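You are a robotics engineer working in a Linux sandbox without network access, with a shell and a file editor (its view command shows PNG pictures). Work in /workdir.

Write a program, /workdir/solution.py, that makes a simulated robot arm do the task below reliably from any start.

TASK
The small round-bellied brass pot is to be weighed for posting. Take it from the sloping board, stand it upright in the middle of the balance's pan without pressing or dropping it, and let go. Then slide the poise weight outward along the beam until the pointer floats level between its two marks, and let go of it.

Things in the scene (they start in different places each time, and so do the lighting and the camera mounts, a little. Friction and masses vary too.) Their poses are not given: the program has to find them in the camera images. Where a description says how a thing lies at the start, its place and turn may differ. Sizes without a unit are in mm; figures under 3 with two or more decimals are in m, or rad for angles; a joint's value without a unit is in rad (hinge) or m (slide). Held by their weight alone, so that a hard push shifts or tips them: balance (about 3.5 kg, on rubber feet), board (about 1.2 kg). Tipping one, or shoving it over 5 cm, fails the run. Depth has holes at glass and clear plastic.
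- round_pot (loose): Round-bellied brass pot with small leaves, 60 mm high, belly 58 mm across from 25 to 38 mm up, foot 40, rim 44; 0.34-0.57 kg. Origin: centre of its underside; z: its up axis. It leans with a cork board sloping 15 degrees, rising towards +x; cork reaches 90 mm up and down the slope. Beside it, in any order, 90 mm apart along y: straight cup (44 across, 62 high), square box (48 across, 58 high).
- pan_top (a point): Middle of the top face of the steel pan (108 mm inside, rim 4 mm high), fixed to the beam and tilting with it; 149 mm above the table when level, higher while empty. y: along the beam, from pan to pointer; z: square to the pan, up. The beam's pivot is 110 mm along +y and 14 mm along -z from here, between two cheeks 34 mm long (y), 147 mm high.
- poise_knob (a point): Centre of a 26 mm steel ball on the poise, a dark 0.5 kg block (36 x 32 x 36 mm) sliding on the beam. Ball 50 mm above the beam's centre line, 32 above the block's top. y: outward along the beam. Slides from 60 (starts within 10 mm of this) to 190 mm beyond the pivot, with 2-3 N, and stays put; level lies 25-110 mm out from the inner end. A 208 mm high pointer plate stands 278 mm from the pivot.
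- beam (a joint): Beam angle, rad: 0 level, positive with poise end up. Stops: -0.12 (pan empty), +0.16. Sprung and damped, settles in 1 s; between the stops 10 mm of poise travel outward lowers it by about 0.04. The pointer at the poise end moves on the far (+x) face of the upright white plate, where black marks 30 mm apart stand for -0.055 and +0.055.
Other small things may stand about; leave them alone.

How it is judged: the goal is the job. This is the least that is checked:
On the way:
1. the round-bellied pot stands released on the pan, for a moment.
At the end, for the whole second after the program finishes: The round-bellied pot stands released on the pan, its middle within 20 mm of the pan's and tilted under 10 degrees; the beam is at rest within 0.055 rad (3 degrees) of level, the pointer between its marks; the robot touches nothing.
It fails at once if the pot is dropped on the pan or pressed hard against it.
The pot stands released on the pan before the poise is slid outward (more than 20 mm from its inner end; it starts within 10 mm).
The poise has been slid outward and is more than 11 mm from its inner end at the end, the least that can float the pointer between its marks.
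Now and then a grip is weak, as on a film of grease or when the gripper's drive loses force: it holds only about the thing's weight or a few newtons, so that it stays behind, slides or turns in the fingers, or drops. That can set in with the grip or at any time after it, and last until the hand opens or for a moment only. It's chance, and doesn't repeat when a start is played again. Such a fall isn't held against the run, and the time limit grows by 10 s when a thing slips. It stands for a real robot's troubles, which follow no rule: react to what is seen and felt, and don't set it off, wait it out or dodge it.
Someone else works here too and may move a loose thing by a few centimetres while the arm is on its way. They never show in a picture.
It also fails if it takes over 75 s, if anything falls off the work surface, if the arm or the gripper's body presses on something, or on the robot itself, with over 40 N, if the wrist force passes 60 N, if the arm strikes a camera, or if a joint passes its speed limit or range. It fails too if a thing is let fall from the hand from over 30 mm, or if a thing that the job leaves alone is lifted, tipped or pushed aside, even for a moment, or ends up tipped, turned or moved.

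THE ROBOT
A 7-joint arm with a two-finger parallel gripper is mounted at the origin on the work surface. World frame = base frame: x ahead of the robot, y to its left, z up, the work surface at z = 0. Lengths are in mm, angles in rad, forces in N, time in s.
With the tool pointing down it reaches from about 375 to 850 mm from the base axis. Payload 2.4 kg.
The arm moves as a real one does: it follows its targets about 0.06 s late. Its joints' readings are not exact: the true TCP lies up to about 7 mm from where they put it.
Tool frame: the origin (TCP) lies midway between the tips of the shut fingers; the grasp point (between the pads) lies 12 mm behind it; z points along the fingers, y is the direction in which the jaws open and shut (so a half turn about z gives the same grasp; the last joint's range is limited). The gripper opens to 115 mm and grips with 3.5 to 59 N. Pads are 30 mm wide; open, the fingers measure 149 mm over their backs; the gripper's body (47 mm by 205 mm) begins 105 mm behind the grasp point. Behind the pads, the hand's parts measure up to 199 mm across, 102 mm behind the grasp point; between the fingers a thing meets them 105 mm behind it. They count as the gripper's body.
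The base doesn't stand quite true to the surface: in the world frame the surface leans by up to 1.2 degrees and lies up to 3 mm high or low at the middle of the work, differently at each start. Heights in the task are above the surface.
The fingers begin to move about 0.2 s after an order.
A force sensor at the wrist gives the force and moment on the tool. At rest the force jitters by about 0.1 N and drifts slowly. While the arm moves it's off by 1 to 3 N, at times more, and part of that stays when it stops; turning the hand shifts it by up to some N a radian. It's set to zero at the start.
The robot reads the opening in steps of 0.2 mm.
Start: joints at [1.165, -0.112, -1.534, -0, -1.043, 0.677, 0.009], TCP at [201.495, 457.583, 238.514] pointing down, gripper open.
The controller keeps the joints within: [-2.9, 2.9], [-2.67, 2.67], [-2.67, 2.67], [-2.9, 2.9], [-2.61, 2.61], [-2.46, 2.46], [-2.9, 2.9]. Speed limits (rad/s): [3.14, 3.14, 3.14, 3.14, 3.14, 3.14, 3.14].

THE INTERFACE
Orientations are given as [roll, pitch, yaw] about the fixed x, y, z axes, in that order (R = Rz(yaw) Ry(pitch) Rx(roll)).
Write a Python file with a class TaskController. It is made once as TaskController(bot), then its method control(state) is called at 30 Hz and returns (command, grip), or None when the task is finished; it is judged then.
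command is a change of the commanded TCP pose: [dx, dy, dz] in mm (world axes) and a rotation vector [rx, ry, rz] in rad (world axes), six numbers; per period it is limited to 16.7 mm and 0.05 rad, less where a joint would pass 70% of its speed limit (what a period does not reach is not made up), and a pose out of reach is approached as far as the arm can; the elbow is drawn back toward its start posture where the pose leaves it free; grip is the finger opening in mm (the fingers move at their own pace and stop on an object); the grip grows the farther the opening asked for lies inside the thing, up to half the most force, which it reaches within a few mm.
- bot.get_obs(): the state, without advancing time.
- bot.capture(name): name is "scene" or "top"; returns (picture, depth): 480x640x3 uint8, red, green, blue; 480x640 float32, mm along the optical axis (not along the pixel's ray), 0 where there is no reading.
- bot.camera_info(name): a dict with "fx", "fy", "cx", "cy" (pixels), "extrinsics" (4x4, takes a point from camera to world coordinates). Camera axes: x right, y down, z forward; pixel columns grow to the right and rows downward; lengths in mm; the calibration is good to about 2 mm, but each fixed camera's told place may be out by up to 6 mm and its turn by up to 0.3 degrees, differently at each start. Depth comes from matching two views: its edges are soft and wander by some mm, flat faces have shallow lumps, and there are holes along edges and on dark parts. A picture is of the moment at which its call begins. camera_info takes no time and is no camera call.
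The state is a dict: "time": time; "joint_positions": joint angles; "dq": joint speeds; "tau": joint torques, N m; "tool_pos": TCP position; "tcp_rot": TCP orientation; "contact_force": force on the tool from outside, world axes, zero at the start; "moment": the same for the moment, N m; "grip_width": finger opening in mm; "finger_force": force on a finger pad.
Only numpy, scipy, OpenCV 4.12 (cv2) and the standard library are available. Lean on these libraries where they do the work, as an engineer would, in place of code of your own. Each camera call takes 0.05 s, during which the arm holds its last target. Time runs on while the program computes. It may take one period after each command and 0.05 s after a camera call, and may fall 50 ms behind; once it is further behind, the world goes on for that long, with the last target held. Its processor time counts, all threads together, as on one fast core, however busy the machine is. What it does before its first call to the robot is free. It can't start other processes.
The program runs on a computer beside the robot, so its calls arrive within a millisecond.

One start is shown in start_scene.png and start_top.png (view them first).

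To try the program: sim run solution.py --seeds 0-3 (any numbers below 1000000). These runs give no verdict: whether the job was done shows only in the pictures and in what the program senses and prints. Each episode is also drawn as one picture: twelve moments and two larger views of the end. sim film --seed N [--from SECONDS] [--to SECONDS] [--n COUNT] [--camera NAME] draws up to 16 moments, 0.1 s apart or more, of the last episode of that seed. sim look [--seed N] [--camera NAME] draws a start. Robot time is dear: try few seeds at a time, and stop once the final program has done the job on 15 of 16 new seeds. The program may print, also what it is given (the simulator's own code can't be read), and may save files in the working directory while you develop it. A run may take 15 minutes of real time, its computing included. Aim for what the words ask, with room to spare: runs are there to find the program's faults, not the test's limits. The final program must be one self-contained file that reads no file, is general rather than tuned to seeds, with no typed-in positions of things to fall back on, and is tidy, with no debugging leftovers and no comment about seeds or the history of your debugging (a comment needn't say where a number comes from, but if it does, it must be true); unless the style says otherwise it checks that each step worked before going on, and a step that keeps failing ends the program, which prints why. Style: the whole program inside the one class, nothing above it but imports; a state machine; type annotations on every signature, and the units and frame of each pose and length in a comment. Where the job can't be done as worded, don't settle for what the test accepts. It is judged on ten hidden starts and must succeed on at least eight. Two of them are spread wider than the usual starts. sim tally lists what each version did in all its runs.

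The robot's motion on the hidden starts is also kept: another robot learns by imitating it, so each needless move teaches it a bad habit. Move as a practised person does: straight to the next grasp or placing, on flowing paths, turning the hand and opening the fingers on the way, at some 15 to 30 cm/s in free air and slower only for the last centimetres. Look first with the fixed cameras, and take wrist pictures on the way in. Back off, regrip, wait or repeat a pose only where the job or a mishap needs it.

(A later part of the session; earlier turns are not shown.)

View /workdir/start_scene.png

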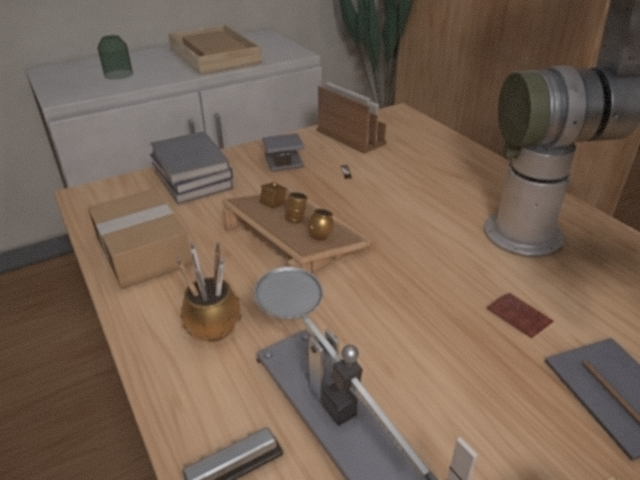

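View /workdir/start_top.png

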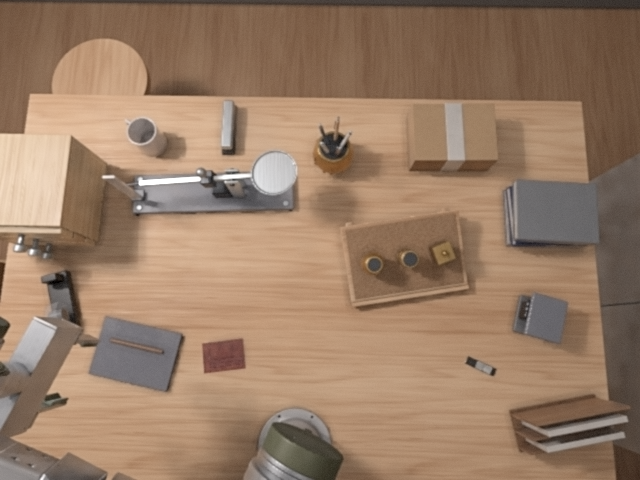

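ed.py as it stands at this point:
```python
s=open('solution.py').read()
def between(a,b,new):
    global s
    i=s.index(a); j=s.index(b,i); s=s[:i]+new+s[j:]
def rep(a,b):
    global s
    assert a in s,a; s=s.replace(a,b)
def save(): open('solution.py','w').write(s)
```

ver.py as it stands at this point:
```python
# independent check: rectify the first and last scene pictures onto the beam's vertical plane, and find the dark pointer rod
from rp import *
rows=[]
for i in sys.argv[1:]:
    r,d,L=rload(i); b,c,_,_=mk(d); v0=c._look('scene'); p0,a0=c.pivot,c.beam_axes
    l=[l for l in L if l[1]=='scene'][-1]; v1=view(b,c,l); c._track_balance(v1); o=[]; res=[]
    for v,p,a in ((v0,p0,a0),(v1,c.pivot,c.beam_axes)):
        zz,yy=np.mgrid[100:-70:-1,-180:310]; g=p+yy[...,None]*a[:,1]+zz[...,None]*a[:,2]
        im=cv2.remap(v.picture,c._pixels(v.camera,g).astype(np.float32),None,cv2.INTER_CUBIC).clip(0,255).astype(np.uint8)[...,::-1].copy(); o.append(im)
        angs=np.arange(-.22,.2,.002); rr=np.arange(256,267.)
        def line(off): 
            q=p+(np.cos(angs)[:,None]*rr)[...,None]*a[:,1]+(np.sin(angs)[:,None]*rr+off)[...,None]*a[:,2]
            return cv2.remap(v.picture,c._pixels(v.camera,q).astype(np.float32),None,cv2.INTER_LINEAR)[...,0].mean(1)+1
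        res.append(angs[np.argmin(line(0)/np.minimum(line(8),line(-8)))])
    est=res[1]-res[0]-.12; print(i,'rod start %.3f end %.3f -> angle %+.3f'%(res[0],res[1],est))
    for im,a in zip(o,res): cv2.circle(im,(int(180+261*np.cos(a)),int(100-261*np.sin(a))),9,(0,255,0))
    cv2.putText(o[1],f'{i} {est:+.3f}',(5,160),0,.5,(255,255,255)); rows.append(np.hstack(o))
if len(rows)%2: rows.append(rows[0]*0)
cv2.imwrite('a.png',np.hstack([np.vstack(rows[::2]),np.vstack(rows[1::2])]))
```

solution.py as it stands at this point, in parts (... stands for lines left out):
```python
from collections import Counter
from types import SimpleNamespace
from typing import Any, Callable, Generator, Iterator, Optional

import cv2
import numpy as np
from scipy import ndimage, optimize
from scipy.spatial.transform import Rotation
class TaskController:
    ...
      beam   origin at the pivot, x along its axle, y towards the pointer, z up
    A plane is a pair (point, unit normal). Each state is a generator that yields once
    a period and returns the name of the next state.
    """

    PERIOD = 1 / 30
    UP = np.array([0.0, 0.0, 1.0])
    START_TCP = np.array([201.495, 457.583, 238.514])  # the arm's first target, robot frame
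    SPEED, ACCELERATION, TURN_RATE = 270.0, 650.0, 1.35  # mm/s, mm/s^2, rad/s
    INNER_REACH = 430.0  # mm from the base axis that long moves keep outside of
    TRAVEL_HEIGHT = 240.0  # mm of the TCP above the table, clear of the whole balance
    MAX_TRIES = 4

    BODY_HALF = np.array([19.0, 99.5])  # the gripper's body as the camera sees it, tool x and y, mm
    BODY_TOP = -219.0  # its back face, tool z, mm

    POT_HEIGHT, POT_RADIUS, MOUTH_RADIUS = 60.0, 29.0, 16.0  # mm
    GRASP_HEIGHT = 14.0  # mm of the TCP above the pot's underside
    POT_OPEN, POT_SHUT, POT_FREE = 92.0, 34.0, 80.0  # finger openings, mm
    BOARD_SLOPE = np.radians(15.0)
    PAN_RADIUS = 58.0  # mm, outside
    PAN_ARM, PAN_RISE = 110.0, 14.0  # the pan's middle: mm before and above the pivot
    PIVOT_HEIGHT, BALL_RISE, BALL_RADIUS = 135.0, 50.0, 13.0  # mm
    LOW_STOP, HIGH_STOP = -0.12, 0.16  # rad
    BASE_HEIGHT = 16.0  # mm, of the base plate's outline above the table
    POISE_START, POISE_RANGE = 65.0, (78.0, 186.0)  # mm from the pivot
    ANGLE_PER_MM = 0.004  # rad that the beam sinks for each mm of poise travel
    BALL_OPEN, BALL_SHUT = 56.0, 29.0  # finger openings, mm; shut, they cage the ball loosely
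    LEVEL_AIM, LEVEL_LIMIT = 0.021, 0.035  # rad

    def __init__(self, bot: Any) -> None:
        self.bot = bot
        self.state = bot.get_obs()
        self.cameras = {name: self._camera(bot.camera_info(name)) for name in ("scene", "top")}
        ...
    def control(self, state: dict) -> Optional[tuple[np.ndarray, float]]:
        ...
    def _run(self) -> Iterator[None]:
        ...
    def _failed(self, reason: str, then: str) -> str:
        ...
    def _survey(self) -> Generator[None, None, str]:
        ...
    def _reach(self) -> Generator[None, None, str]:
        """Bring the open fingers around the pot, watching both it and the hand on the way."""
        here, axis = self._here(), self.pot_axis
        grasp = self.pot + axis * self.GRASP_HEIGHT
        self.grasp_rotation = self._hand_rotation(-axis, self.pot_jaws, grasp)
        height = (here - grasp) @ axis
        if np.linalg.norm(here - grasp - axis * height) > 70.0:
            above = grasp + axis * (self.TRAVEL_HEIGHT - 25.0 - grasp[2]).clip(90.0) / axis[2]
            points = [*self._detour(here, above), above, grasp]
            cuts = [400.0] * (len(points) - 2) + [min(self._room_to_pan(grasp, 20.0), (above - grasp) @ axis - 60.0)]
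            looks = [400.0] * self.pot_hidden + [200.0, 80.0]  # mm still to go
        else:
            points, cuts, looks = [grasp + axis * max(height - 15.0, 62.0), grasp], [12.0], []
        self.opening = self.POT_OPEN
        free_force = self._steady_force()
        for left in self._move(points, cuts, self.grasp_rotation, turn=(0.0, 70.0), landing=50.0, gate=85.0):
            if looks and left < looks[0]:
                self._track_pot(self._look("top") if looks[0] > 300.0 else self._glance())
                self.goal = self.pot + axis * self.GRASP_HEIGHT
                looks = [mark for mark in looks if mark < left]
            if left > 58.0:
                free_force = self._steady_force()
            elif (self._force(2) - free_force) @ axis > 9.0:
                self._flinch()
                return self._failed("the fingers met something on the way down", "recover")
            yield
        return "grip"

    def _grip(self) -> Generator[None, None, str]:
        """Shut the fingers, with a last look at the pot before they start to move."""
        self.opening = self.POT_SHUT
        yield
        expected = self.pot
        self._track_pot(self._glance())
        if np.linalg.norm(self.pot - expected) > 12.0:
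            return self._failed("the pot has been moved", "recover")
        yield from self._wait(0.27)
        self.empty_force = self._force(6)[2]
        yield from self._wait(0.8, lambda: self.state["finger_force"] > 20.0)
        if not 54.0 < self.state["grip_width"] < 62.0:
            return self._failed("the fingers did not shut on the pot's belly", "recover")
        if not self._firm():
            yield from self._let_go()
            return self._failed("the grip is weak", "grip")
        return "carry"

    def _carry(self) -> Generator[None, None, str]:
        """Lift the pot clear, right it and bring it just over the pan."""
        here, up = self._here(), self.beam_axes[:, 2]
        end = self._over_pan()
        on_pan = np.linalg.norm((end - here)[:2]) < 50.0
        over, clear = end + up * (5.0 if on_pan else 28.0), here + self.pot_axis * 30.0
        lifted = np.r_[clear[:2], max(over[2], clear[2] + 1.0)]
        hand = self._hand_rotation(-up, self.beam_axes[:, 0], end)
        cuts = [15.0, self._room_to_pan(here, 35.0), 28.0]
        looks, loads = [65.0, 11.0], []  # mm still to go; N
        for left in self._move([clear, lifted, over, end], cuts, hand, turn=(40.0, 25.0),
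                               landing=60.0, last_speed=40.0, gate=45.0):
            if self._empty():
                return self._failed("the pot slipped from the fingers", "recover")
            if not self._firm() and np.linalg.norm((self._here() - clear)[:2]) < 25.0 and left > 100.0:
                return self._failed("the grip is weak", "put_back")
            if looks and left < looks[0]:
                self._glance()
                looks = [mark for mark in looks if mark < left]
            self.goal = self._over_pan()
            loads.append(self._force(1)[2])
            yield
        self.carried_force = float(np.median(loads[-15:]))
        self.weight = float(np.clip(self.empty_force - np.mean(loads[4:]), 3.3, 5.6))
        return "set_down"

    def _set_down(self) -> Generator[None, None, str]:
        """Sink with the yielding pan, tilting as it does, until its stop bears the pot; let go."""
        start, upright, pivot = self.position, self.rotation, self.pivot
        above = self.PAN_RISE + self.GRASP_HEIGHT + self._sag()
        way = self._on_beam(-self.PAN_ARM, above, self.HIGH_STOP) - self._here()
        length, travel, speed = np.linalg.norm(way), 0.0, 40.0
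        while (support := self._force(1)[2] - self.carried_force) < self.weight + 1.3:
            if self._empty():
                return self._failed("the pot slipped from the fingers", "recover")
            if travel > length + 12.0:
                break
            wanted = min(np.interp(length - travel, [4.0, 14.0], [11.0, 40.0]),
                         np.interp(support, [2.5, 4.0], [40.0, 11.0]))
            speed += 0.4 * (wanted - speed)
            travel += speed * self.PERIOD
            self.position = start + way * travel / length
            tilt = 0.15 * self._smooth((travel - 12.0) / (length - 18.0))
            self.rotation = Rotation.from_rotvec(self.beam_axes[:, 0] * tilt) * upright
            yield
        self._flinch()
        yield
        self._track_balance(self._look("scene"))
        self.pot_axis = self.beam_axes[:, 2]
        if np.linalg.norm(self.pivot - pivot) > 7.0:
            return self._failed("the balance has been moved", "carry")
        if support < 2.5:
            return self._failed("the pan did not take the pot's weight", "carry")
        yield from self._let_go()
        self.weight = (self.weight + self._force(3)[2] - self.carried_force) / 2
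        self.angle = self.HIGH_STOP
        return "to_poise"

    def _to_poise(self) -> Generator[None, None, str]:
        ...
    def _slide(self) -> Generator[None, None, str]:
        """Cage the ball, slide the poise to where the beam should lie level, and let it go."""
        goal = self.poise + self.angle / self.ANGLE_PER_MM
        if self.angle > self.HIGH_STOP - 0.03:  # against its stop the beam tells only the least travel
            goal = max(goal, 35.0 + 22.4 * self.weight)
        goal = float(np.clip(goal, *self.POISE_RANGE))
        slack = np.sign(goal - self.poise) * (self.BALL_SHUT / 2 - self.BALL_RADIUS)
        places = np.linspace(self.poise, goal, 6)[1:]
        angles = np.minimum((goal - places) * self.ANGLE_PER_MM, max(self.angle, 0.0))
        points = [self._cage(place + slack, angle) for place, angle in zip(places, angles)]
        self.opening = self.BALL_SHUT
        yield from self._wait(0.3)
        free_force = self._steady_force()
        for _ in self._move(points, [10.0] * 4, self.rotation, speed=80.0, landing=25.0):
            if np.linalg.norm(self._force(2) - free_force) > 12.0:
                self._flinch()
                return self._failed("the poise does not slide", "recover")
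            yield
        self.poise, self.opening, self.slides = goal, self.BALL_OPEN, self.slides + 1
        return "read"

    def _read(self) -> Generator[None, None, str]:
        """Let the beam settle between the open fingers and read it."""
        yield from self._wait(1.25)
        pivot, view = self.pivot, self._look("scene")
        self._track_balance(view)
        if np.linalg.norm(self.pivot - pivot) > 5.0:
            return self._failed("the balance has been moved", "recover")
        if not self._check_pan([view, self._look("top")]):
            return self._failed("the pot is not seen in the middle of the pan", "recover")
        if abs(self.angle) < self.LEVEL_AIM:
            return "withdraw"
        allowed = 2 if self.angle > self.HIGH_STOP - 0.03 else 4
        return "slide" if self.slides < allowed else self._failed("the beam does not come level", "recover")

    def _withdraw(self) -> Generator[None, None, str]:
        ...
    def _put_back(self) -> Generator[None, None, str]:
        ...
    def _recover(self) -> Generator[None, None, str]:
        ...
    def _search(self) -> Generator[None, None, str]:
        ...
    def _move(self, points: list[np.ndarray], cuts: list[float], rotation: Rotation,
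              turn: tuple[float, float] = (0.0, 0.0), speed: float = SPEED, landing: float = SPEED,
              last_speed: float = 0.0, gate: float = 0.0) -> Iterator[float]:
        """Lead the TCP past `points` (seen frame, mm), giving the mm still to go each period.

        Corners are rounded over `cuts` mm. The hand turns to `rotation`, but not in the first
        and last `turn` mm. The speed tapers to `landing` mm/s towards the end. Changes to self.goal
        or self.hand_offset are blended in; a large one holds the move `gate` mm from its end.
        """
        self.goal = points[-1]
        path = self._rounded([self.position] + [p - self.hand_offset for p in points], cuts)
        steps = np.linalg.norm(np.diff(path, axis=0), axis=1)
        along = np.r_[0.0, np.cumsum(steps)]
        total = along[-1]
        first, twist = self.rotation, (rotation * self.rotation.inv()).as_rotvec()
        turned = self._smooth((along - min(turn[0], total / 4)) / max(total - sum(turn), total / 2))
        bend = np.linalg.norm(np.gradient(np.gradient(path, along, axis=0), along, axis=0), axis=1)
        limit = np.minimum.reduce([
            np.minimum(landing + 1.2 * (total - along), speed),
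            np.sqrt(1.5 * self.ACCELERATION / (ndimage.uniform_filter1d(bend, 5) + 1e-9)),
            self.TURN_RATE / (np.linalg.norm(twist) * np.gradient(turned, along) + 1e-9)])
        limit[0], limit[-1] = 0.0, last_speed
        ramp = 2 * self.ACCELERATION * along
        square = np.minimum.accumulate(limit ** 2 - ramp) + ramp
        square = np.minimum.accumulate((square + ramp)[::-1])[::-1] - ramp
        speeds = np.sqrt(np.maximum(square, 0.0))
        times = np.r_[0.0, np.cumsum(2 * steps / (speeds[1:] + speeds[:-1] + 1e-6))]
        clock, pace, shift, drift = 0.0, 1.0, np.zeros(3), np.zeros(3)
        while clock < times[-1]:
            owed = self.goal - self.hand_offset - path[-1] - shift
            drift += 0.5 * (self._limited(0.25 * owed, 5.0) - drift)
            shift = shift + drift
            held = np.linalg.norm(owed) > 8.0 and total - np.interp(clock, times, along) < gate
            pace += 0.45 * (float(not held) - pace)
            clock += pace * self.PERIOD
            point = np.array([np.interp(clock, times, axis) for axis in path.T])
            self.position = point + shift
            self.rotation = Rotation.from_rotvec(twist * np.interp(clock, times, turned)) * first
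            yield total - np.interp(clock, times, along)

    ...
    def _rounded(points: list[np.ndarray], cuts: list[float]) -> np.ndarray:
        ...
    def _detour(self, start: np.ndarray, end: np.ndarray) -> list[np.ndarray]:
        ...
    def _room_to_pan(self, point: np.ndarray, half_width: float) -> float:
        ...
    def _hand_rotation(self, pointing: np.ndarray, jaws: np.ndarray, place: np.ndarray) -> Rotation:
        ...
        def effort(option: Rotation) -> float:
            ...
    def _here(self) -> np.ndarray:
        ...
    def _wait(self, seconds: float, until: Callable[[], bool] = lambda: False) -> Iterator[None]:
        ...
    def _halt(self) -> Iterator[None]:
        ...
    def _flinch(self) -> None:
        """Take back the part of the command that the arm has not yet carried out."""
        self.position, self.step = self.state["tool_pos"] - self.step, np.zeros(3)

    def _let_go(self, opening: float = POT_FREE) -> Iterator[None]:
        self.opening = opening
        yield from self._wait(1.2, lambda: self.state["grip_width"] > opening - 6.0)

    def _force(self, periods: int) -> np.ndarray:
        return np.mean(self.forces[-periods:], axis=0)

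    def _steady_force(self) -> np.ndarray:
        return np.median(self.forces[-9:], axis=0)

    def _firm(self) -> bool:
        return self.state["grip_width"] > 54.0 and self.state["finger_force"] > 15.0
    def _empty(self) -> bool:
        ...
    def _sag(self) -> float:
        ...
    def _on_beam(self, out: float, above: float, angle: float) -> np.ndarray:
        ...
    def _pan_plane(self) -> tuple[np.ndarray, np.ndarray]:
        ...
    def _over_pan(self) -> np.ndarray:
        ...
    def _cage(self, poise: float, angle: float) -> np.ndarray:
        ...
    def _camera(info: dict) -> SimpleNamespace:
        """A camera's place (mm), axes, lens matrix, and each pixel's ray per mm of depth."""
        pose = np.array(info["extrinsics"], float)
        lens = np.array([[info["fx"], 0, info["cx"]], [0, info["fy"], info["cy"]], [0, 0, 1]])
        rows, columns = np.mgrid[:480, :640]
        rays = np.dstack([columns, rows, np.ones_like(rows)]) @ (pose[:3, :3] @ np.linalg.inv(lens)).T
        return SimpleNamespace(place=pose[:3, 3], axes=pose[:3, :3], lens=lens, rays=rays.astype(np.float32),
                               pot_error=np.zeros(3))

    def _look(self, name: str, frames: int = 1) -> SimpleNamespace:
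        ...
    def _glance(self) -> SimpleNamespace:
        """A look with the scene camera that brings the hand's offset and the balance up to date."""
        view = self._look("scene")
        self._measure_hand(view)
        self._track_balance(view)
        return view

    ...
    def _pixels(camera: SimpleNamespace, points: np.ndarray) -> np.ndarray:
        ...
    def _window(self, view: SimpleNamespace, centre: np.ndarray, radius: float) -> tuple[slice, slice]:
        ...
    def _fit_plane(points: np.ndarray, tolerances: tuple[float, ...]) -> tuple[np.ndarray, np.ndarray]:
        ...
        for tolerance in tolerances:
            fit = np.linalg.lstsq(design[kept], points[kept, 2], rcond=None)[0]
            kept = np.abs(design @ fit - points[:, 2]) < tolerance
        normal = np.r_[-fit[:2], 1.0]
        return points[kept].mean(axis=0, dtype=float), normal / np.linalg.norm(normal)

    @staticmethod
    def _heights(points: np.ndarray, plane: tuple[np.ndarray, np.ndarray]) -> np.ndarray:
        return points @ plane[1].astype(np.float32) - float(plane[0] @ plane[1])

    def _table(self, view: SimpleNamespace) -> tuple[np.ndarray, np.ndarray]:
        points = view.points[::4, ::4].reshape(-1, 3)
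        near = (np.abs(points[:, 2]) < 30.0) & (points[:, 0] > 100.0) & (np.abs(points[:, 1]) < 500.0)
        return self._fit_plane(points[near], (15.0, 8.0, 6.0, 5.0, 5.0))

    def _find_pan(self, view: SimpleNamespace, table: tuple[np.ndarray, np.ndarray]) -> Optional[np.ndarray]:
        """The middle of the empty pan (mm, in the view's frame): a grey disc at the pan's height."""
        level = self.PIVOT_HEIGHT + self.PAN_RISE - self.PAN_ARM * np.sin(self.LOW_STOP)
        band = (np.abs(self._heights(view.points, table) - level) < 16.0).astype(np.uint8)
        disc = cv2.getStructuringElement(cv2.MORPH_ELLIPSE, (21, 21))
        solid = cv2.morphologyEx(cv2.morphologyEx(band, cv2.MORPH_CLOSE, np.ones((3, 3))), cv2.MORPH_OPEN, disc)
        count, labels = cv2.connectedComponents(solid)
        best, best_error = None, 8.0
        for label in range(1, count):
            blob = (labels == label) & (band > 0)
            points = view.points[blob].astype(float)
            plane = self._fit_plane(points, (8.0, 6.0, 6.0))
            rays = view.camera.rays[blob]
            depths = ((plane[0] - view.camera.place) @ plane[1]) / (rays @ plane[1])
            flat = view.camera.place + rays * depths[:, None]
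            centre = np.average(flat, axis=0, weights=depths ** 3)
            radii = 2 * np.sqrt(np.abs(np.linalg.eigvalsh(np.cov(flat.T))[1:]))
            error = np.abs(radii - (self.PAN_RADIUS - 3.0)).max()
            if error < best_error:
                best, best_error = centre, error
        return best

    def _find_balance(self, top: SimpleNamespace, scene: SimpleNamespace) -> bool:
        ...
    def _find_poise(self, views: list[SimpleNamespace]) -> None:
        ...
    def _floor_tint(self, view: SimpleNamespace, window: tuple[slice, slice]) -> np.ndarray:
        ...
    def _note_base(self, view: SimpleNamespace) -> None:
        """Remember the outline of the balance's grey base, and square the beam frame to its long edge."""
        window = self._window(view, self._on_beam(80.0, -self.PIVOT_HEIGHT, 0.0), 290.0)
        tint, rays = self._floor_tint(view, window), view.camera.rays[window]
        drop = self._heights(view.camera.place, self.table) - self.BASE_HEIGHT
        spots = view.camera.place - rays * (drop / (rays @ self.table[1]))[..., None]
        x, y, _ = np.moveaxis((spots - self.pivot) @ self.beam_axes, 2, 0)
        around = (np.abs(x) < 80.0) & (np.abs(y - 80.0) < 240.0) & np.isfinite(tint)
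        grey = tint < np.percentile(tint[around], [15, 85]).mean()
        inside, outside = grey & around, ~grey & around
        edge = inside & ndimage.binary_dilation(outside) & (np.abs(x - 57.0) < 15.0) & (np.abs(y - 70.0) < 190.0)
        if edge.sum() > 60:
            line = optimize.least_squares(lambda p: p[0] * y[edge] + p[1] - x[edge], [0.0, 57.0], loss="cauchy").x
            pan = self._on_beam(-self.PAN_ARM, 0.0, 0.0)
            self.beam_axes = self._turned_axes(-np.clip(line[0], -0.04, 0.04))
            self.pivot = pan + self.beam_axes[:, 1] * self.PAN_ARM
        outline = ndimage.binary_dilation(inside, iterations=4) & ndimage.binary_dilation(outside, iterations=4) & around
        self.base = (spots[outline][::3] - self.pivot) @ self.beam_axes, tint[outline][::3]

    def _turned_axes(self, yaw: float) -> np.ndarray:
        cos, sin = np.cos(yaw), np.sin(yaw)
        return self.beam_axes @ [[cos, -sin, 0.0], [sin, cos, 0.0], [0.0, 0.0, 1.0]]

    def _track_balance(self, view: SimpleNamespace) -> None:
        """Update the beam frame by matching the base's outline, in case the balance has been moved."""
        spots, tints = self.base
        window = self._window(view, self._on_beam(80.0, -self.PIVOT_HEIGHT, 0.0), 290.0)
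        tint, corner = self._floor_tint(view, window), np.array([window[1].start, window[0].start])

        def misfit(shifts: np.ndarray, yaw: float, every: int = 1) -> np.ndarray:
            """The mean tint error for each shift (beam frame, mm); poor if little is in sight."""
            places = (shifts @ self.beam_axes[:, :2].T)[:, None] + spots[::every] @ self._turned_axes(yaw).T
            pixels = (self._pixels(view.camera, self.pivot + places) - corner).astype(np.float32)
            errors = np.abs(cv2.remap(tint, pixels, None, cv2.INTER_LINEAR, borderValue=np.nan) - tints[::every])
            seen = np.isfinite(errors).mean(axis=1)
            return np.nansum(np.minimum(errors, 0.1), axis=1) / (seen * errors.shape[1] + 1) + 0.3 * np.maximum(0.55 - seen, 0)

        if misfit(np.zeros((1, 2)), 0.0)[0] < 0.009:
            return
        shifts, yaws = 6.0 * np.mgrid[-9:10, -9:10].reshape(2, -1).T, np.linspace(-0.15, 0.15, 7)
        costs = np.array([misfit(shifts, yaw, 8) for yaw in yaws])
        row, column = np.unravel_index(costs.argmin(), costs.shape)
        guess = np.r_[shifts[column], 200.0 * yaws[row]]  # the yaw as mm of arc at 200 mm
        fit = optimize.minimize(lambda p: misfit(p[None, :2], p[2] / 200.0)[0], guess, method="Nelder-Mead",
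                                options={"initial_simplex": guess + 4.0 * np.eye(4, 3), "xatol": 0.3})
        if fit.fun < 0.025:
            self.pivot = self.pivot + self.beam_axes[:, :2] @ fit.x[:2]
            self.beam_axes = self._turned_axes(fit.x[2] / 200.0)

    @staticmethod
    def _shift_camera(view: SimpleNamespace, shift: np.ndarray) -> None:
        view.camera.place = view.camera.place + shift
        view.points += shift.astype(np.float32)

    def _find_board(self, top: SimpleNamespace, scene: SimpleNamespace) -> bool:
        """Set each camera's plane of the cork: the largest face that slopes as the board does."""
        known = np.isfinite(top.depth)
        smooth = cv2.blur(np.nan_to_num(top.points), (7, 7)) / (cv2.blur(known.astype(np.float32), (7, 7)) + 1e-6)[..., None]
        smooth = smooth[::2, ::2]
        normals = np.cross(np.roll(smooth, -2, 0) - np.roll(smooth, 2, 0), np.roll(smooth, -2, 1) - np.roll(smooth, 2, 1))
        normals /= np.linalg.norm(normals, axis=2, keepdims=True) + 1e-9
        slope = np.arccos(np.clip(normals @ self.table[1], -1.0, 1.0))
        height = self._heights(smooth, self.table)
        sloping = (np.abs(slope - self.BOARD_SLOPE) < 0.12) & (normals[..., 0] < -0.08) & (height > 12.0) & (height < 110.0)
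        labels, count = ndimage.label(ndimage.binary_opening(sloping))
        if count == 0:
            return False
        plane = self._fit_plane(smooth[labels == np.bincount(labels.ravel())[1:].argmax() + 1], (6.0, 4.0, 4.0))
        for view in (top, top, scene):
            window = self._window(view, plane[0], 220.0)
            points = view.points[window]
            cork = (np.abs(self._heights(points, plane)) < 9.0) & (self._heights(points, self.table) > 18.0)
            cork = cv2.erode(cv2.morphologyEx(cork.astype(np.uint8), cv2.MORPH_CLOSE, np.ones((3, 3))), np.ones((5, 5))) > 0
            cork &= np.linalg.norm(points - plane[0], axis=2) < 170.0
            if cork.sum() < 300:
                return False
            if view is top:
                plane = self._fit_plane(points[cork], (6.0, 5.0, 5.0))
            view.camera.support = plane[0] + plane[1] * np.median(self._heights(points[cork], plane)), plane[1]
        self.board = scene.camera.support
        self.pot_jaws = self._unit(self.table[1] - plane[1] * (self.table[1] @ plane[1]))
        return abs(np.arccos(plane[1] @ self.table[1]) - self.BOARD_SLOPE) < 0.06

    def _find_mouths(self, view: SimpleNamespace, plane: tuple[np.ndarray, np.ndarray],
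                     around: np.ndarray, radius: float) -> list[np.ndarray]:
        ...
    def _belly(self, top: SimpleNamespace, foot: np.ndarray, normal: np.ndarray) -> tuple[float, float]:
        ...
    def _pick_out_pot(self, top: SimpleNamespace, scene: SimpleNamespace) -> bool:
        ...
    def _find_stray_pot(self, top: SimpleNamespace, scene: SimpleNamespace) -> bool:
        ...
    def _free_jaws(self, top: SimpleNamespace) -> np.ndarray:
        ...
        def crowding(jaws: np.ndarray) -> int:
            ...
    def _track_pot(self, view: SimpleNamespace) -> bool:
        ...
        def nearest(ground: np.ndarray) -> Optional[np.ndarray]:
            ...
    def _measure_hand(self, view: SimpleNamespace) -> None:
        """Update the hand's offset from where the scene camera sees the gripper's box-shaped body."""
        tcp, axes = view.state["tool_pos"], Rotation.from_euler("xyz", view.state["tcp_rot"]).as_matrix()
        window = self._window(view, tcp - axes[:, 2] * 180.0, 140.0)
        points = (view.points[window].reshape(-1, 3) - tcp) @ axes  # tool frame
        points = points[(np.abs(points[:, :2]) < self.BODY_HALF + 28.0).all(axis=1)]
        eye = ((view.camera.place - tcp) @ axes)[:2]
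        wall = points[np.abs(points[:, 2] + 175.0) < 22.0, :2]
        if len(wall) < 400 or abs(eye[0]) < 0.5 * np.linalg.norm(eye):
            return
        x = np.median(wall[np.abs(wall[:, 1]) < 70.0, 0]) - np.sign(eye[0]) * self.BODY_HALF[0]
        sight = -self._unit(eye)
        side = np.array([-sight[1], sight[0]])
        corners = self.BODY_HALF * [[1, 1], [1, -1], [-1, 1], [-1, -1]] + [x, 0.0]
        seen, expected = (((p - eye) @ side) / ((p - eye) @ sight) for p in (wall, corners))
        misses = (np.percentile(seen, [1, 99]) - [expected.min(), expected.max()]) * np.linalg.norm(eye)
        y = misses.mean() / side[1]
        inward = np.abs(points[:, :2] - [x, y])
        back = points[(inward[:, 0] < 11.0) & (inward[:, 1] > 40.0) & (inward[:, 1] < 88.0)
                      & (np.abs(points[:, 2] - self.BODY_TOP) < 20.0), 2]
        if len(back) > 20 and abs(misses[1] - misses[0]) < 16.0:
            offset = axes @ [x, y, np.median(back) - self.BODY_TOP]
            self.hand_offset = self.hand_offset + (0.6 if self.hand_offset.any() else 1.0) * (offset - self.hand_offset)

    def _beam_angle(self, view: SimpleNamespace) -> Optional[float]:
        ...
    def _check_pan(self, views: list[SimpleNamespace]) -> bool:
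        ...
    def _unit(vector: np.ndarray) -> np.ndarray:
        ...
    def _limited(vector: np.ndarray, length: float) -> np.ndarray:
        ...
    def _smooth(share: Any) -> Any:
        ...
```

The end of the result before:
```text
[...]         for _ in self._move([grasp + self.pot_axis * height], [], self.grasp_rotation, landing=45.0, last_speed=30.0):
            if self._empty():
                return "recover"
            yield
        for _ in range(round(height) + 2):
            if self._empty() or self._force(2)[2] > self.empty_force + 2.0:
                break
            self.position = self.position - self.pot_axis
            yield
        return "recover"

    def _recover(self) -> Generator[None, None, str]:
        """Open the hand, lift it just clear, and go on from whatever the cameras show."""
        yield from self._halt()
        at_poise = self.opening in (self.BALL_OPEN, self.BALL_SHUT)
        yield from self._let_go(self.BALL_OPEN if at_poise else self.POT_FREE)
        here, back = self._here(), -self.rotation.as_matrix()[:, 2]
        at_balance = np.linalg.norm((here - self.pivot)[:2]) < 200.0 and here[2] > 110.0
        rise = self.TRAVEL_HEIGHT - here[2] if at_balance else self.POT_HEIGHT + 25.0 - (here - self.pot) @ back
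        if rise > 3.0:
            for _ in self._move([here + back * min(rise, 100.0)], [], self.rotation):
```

```bash
cd /workdir; python3 - <<'E'
from ed import *
rep('''        expected = self.pot
        self._track_pot(self._glance())
        if np.linalg.norm(self.pot - expected) > 12.0:
            return self._failed("the pot has been moved", "recover")
''','''        self._track_pot(self._glance())
        if np.linalg.norm(self.pot + self.pot_axis * self.GRASP_HEIGHT - self._here()) > 13.0:
            return self._failed("the pot is not between the fingers", "recover")
''')
rep('''        self._track_balance(self._look("scene"))
        self.pot_axis = self.beam_axes[:, 2]
        if np.linalg.norm(self.pivot - pivot) > 7.0:
            return self._failed("the balance has been moved", "carry")
        if support < 2.5:
''','''        self.pot_axis = self.beam_axes[:, 2]
        if self._track_balance(self._look("scene")) > 7.0:
            return self._failed("the balance has been moved", "carry")
        yield
        if self._force(1)[2] - self.carried_force < 0.55 * self.weight:
''')
rep("start, upright, pivot = self.position, self.rotation, self.pivot","start, upright = self.position, self.rotation")
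rep('''        yield from self._wait(0.3)
        free_force''','''        yield
        if self._track_balance(self._look("scene")) > 5.0:
            return self._failed("the balance has been moved", "recover")
        yield from self._wait(0.2)
        free_force''')
rep('''        pivot, view = self.pivot, self._look("scene")
        self._track_balance(view)
        if np.linalg.norm(self.pivot - pivot) > 5.0:
''','''        view = self._look("scene")
        if self._track_balance(view) > 5.0:
''')
rep('''    def _track_balance(self, view: SimpleNamespace) -> None:
        """Update the beam frame by matching the base's outline, in case the balance has been moved."""''','''    def _track_balance(self, view: SimpleNamespace) -> float:
        """Update the beam frame by matching the base's outline; give the mm that the balance has moved."""''')
rep('''< 0.009:
            return
''','''< 0.009:
            return 0.0
''')
rep('''        if fit.fun < 0.025:
            self.pivot = self.pivot + self.beam_axes[:, :2] @ fit.x[:2]
            self.beam_axes = self._turned_axes(fit.x[2] / 200.0)
''','''        if fit.fun > 0.025:
            return 0.0
        self.pivot = self.pivot + self.beam_axes[:, :2] @ fit.x[:2]
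        self.beam_axes = self._turned_axes(fit.x[2] / 200.0)
        return float(np.linalg.norm(fit.x))
''')
rep("35.0 + 22.4 * self.weight","self.POISE_UNLOADED + self.POISE_PER_NEWTON * self.weight")
rep('''    BALL_OPEN, BALL_SHUT''','''    POISE_UNLOADED, POISE_PER_NEWTON = 35.0, 22.4  # mm from the pivot that level a load: first guess
    BALL_OPEN, BALL_SHUT''')
rep("steps = np.linalg.norm(np.diff(path, axis=0), axis=1)","steps = np.linalg.norm(np.diff(path, axis=0), axis=1) + 1e-6")
rep("abs(eye[0]) < 0.5 *","abs(eye[0]) < 0.4 *")
rep('''        """A camera's place (mm), axes, lens matrix, and each pixel's ray per mm of depth."""''','''        """A camera's place (mm), axes, lens matrix, and each pixel's ray per mm of depth (seen frame).

        Filled in later: the plane of the cork as it sees it, and how many mm it misplaces the pot.
        """''')
rep("pot_error=np.zeros(3))","cork=None, pot_error=np.zeros(3))")
import ed; ed.s=ed.s.replace("camera.support","camera.cork")
rep("from collections","from collections") 
rep("# mm from the base axis that long moves keep outside of","# mm from the base axis, with room to spare")
rep("# mm of the TCP above the table, clear of the whole balance","# z of the TCP, mm, clear of the whole balance")
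rep("# the arm's first target, robot frame","# the arm's first target, robot frame, mm")
rep('''        hand = self._hand_rotation(-up, self.beam_axes[:, 0], end)
        cuts''','''        hand = self._hand_rotation(-up, self.beam_axes[:, 0], end)
        cuts''')
rep('''            above = grasp + axis * (self.TRAVEL_HEIGHT - 25.0 - grasp[2]).clip(90.0) / axis[2]
            points = [*self._detour(here, above), above, grasp]
            cuts = [400.0] * (len(points) - 2) + [min(self._room_to_pan(grasp, 20.0), (above - grasp) @ axis - 60.0)]
''','''            descent = max(self.TRAVEL_HEIGHT - 25.0 - grasp[2], 90.0) / axis[2]
            above = grasp + axis * descent
            points = [*self._detour(here, above), above, grasp]
            cuts = [400.0] * (len(points) - 2) + [min(self._room_to_pan(grasp, 20.0), descent - 60.0)]
''')
rep('''        smooth = cv2.blur(np.nan_to_num(top.points), (7, 7)) / (cv2.blur(known.astype(np.float32), (7, 7)) + 1e-6)[..., None]
        smooth = smooth[::2, ::2]
        normals = np.cross(np.roll(smooth, -2, 0) - np.roll(smooth, 2, 0), np.roll(smooth, -2, 1) - np.roll(smooth, 2, 1))
''','''        share = cv2.blur(known.astype(np.float32), (7, 7))[..., None] + 1e-6
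        smooth = (cv2.blur(np.nan_to_num(top.points), (7, 7)) / share)[::2, ::2]
        normals = np.cross(*(np.roll(smooth, -2, axis) - np.roll(smooth, 2, axis) for axis in (0, 1)))
''')
rep('''        sloping = (np.abs(slope - self.BOARD_SLOPE) < 0.12) & (normals[..., 0] < -0.08) & (height > 12.0) & (height < 110.0)
''','''        sloping = (np.abs(slope - self.BOARD_SLOPE) < 0.12) & (normals[..., 0] < -0.08)
        sloping &= (height > 12.0) & (height < 110.0)
''')
rep('''            cork = cv2.erode(cv2.morphologyEx(cork.astype(np.uint8), cv2.MORPH_CLOSE, np.ones((3, 3))), np.ones((5, 5))) > 0
''','''            cork = cv2.morphologyEx(cork.astype(np.uint8), cv2.MORPH_CLOSE, np.ones((3, 3)))
            cork = cv2.erode(cork, np.ones((5, 5))) > 0
''')
rep('''            return np.nansum(np.minimum(errors, 0.1), axis=1) / (seen * errors.shape[1] + 1) + 0.3 * np.maximum(0.55 - seen, 0)
''','''            error = np.nansum(np.minimum(errors, 0.1), axis=1) / (seen * errors.shape[1] + 1)
            return error + 0.3 * np.maximum(0.55 - seen, 0.0)
''')
rep('''        outline = ndimage.binary_dilation(inside, iterations=4) & ndimage.binary_dilation(outside, iterations=4) & around
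''','''        outline = ndimage.binary_dilation(inside, iterations=4) & ndimage.binary_dilation(outside, iterations=4)
        outline &= around
''')
rep('''    def _turned_axes(self, yaw: float) -> np.ndarray:
''','''    def _turned_axes(self, yaw: float) -> np.ndarray:
        """The beam frame's axes after a turn of `yaw` rad about its z."""
''')
rep('''    def _shift_camera(view: SimpleNamespace, shift: np.ndarray) -> None:
''','''    def _shift_camera(view: SimpleNamespace, shift: np.ndarray) -> None:
        """Move a camera, and the points of its view, by `shift` (world axes, mm)."""
''')
rep('''np.ndarray]) -> np.ndarray:
        return points @ plane''','''np.ndarray]) -> np.ndarray:
        """How many mm points lie above a plane in the same frame."""
        return points @ plane''')
rep('''    def _table(self, view: SimpleNamespace) -> tuple[np.ndarray, np.ndarray]:
''','''    def _table(self, view: SimpleNamespace) -> tuple[np.ndarray, np.ndarray]:
        """The work surface's plane in the view's frame."""
''')
rep('''    def _force(self, periods: int) -> np.ndarray:
''','''    def _force(self, periods: int) -> np.ndarray:
        """The mean wrist force of the last periods, world axes, N."""
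''')
rep("a grey disc at the pan's height","a disc at the pan's height")
save()
E
awk 'length>120' solution.py; python3 ver.py 1806 43881 49674 96638 66269 62019 79393 46048 65917 63937; sed -n 335,460p solution.py; sim run solution.py --seeds 1000-1007 | sed 's/peaks (forces.*limit)//' | grep -v printed:
```

```text
1806 rod start -0.116 end -0.020 -> angle -0.024
43881 rod start -0.130 end 0.008 -> angle +0.018
49674 rod start 0.194 end 0.090 -> angle -0.224
96638 rod start -0.128 end 0.002 -> angle +0.010
66269 rod start -0.134 end -0.034 -> angle -0.020
62019 rod start -0.124 end -0.022 -> angle -0.018
79393 rod start -0.132 end -0.008 -> angle +0.004
46048 rod start -0.118 end 0.020 -> angle +0.018
65917 rod start -0.126 end -0.016 -> angle -0.010
63937 rod start -0.132 end -0.034 -> angle -0.022
        views = [self._glance(), self._look("top")]
        if self._check_pan(views):
            self._find_poise(views)
            return "to_poise"
        return "reach" if self.pot_on_pan or not at_balance and self._track_pot(views[0]) else "search"

    def _search(self) -> Generator[None, None, str]:
        """Swing the arm out of the cameras' way and look for the pot on the whole table."""
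        here = self._here()
        bearing = np.arctan2(self.pivot[1], self.pivot[0]) + 0.45
        aside = np.array([self.INNER_REACH * np.cos(bearing), self.INNER_REACH * np.sin(bearing), self.TRAVEL_HEIGHT])
        raised = np.r_[here[:2], max(here[2] + 1.0, self.TRAVEL_HEIGHT)]
        hand = self._hand_rotation(-self.UP, self.rotation.as_matrix()[:, 1], aside)
        if np.linalg.norm(aside - here) > 20.0:
            for _ in self._move([raised, aside], [30.0], hand):
                yield
        yield
        scene, top = self._glance(), self._look("top", 2)
        if self._check_pan([scene, top]):
            self._find_poise([scene, top])
            return "to_poise"
        if self.pot_on_pan or self._find_stray_pot(top, scene):
            return "reach"
        return self._failed("the pot is not seen standing anywhere in reach", "search")

    # ------------------------------------------------------------------ motion and touch

    def _move(self, points: list[np.ndarray], cuts: list[float], rotation: Rotation,
              turn: tuple[float, float] = (0.0, 0.0), speed: float = SPEED, landing: float = SPEED,
              last_speed: float = 0.0, gate: float = 0.0) -> Iterator[float]:
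        """Lead the TCP past `points` (seen frame, mm), giving the mm still to go each period.

        Corners are rounded over `cuts` mm. The hand turns to `rotation`, but not in the first
        and last `turn` mm. The speed tapers to `landing` mm/s towards the end. Changes to self.goal
        or self.hand_offset are blended in; a large one holds the move `gate` mm from its end.
        """
        self.goal = points[-1]
        path = self._rounded([self.position] + [p - self.hand_offset for p in points], cuts)
        steps = np.linalg.norm(np.diff(path, axis=0), axis=1) + 1e-6
        along = np.r_[0.0, np.cumsum(steps)]
        total = along[-1]
        first, twist = self.rotation, (rotation * self.rotation.inv()).as_rotvec()
        turned = self._smooth((along - min(turn[0], total / 4)) / max(total - sum(turn), total / 2))
        bend = np.linalg.norm(np.gradient(np.gradient(path, along, axis=0), along, axis=0), axis=1)
        limit = np.minimum.reduce([
            np.minimum(landing + 1.2 * (total - along), speed),
            np.sqrt(1.5 * self.ACCELERATION / (ndimage.uniform_filter1d(bend, 5) + 1e-9)),
            self.TURN_RATE / (np.linalg.norm(twist) * np.gradient(turned, along) + 1e-9)])
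        limit[0], limit[-1] = 0.0, last_speed
        ramp = 2 * self.ACCELERATION * along
        square = np.minimum.accumulate(limit ** 2 - ramp) + ramp
        square = np.minimum.accumulate((square + ramp)[::-1])[::-1] - ramp
        speeds = np.sqrt(np.maximum(square, 0.0))
        times = np.r_[0.0, np.cumsum(2 * steps / (speeds[1:] + speeds[:-1] + 1e-6))]
        clock, pace, shift, drift = 0.0, 1.0, np.zeros(3), np.zeros(3)
        while clock < times[-1]:
            owed = self.goal - self.hand_offset - path[-1] - shift
            drift += 0.5 * (self._limited(0.25 * owed, 5.0) - drift)
            shift = shift + drift
            held = np.linalg.norm(owed) > 8.0 and total - np.interp(clock, times, along) < gate
            pace += 0.45 * (float(not held) - pace)
            clock += pace * self.PERIOD
            point = np.array([np.interp(clock, times, axis) for axis in path.T])
            self.position = point + shift
            self.rotation = Rotation.from_rotvec(twist * np.interp(clock, times, turned)) * first
            yield total - np.interp(clock, times, along)

    @staticmethod
    def _rounded(points: list[np.ndarray], cuts: list[float]) -> np.ndarray:
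        """A polyline with rounded corners, sampled about every mm (same frame as the points)."""
        parts = [points[0][None]]
        u = np.linspace(0.0, 1.0, 60)[:, None]
        for corner, after, cut in zip(points[1:], points[2:], cuts):
            back, ahead = parts[-1][-1] - corner, after - corner
            share = 1.0 if after is points[-1] else 0.7
            entry = corner + back * min(1.0, cut / (np.linalg.norm(back) + 1e-9))
            leave = corner + ahead * min(share, cut / (np.linalg.norm(ahead) + 1e-9))
            parts.append((1 - u) ** 2 * entry + 2 * u * (1 - u) * corner + u ** 2 * leave)
        line = np.vstack(parts + [points[-1][None] + 1e-3])
        along = np.r_[0.0, np.cumsum(np.linalg.norm(np.diff(line, axis=0), axis=1))]
        samples = np.linspace(0.0, along[-1], max(int(along[-1]), 20))
        return np.stack([np.interp(samples, along, axis) for axis in line.T], axis=1)

    def _detour(self, start: np.ndarray, end: np.ndarray) -> list[np.ndarray]:
        """A point (seen frame, mm) that keeps a long move high and away from the robot's base."""
        middle = (start + end) / 2
        middle[:2] *= max(1.0, (self.INNER_REACH + 50.0) / np.linalg.norm(middle[:2]))
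        middle[2] = self.TRAVEL_HEIGHT + 10.0
        return [middle] if np.linalg.norm(end - start) > 300.0 else []

    def _room_to_pan(self, point: np.ndarray, half_width: float) -> float:
        """How many mm a corner above `point` (seen frame) may be rounded without meeting the pan."""
        pan = self._on_beam(-self.PAN_ARM, self.PAN_RISE, 0.0)
        return float(np.clip(np.linalg.norm((pan - point)[:2]) - self.PAN_RADIUS - half_width, 20.0, 85.0))

    def _hand_rotation(self, pointing: np.ndarray, jaws: np.ndarray, place: np.ndarray) -> Rotation:
        """The tool's rotation at `place` (seen frame, mm): of the two alike, the easier for the wrist."""
        jaws, here = self._unit(jaws - pointing * (jaws @ pointing)), self._here()
        swing = np.arctan2(place[1], place[0]) - np.arctan2(here[1], here[0])

        def effort(option: Rotation) -> float:
            change = swing - (option * self.rotation.inv()).as_rotvec()[2]  # of the last joint, rad
            wrist = abs(self.state["joint_positions"][6] + change)
            return abs(change) + 0.3 * wrist + 10.0 * max(wrist - 2.5, 0.0)

        return min((Rotation.from_matrix(np.c_[np.cross(y, pointing), y, pointing]) for y in (jaws, -jaws)), key=effort)

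    def _here(self) -> np.ndarray:
        """The commanded TCP, seen frame, mm."""
        return self.position + self.hand_offset

    def _wait(self, seconds: float, until: Callable[[], bool] = lambda: False) -> Iterator[None]:
        for _ in range(round(seconds / self.PERIOD)):
            if until():
                return
            yield

    def _halt(self) -> Iterator[None]:
        """Brake whatever motion is left."""
        while np.linalg.norm(self.step) > 1.0:
            self.position = self.position + 0.6 * self.step
            yield

    def _flinch(self) -> None:
        """Take back the part of the command that the arm has not yet carried out."""
        self.position, self.step = self.state["tool_pos"] - self.step, np.zeros(3)
seed 1000: ran (18.12 s, 0.05 s of it while the program computed)
  : {'wrist_N': 8.43, 'joint_speed': 0.34}; upsets: ['balance was moved 30 mm at 7.6 s']
    Done: the beam lies at -0.002 rad
seed 1001: ran (23.65 s, 0.05 s of it while the program computed)
  : {'wrist_N': 8.43, 'joint_speed': 0.3}; upsets: ['balance was moved 31 mm at 9.6 s']
    10.8 s: the balance has been moved
    Done: the beam lies at -0.010 rad
seed 1002: ran (19.87 s, 0.05 s of it while the program computed)
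  : {'wrist_N': 7.39, 'joint_speed': 0.33}
    Done: the beam lies at -0.015 rad
seed 1003: ran (19.37 s, 0.06 s of it while the program computed)
  : {'wrist_N': 7.72, 'joint_speed': 0.29}; upsets: ['balance was moved 34 mm at 1.4 s']
    Done: the beam lies at -0.007 rad
seed 1004: ran (21.77 s)
  : {'wrist_N': 7.75, 'joint_speed': 0.31}; upsets: ['balance was moved 32 mm at 7.4 s']
    Done: the beam lies at +0.005 rad
seed 1005: ran (17.93 s)
  : {'wrist_N': 7.7, 'joint_speed': 0.33}
    Done: the beam lies at +0.016 rad
seed 1006: ran (19.75 s)
  : {'wrist_N': 7.61, 'joint_speed': 0.33}; upsets: ['balance was moved 27 mm at 7.2 s']
    8.8 s: the balance has been moved
    Done: the beam lies at -0.009 rad
seed 1007: ran (17.5 s)
  : {'wrist_N': 8.88, 'joint_speed': 0.32}; upsets: ['balance was moved 19 mm at 1.5 s']
    Done: the beam lies at -0.013 rad
seed 1000 drawn, picture: /workdir/pics/film_56_1000.png
seed 1001 drawn, picture: /workdir/pics/film_56_1001.png
seed 1002 drawn, picture: /workdir/pics/film_56_1002.png
seed 1003 drawn, picture: /workdir/pics/film_56_1003.png
seed 1004 drawn, picture: /workdir/pics/film_56_1004.png
seed 1005 drawn, picture: /workdir/pics/film_56_1005.png
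seed 1006 drawn, picture: /workdir/pics/film_56_1006.png
seed 1007 drawn, picture: /workdir/pics/film_56_1007.png
8 run
```

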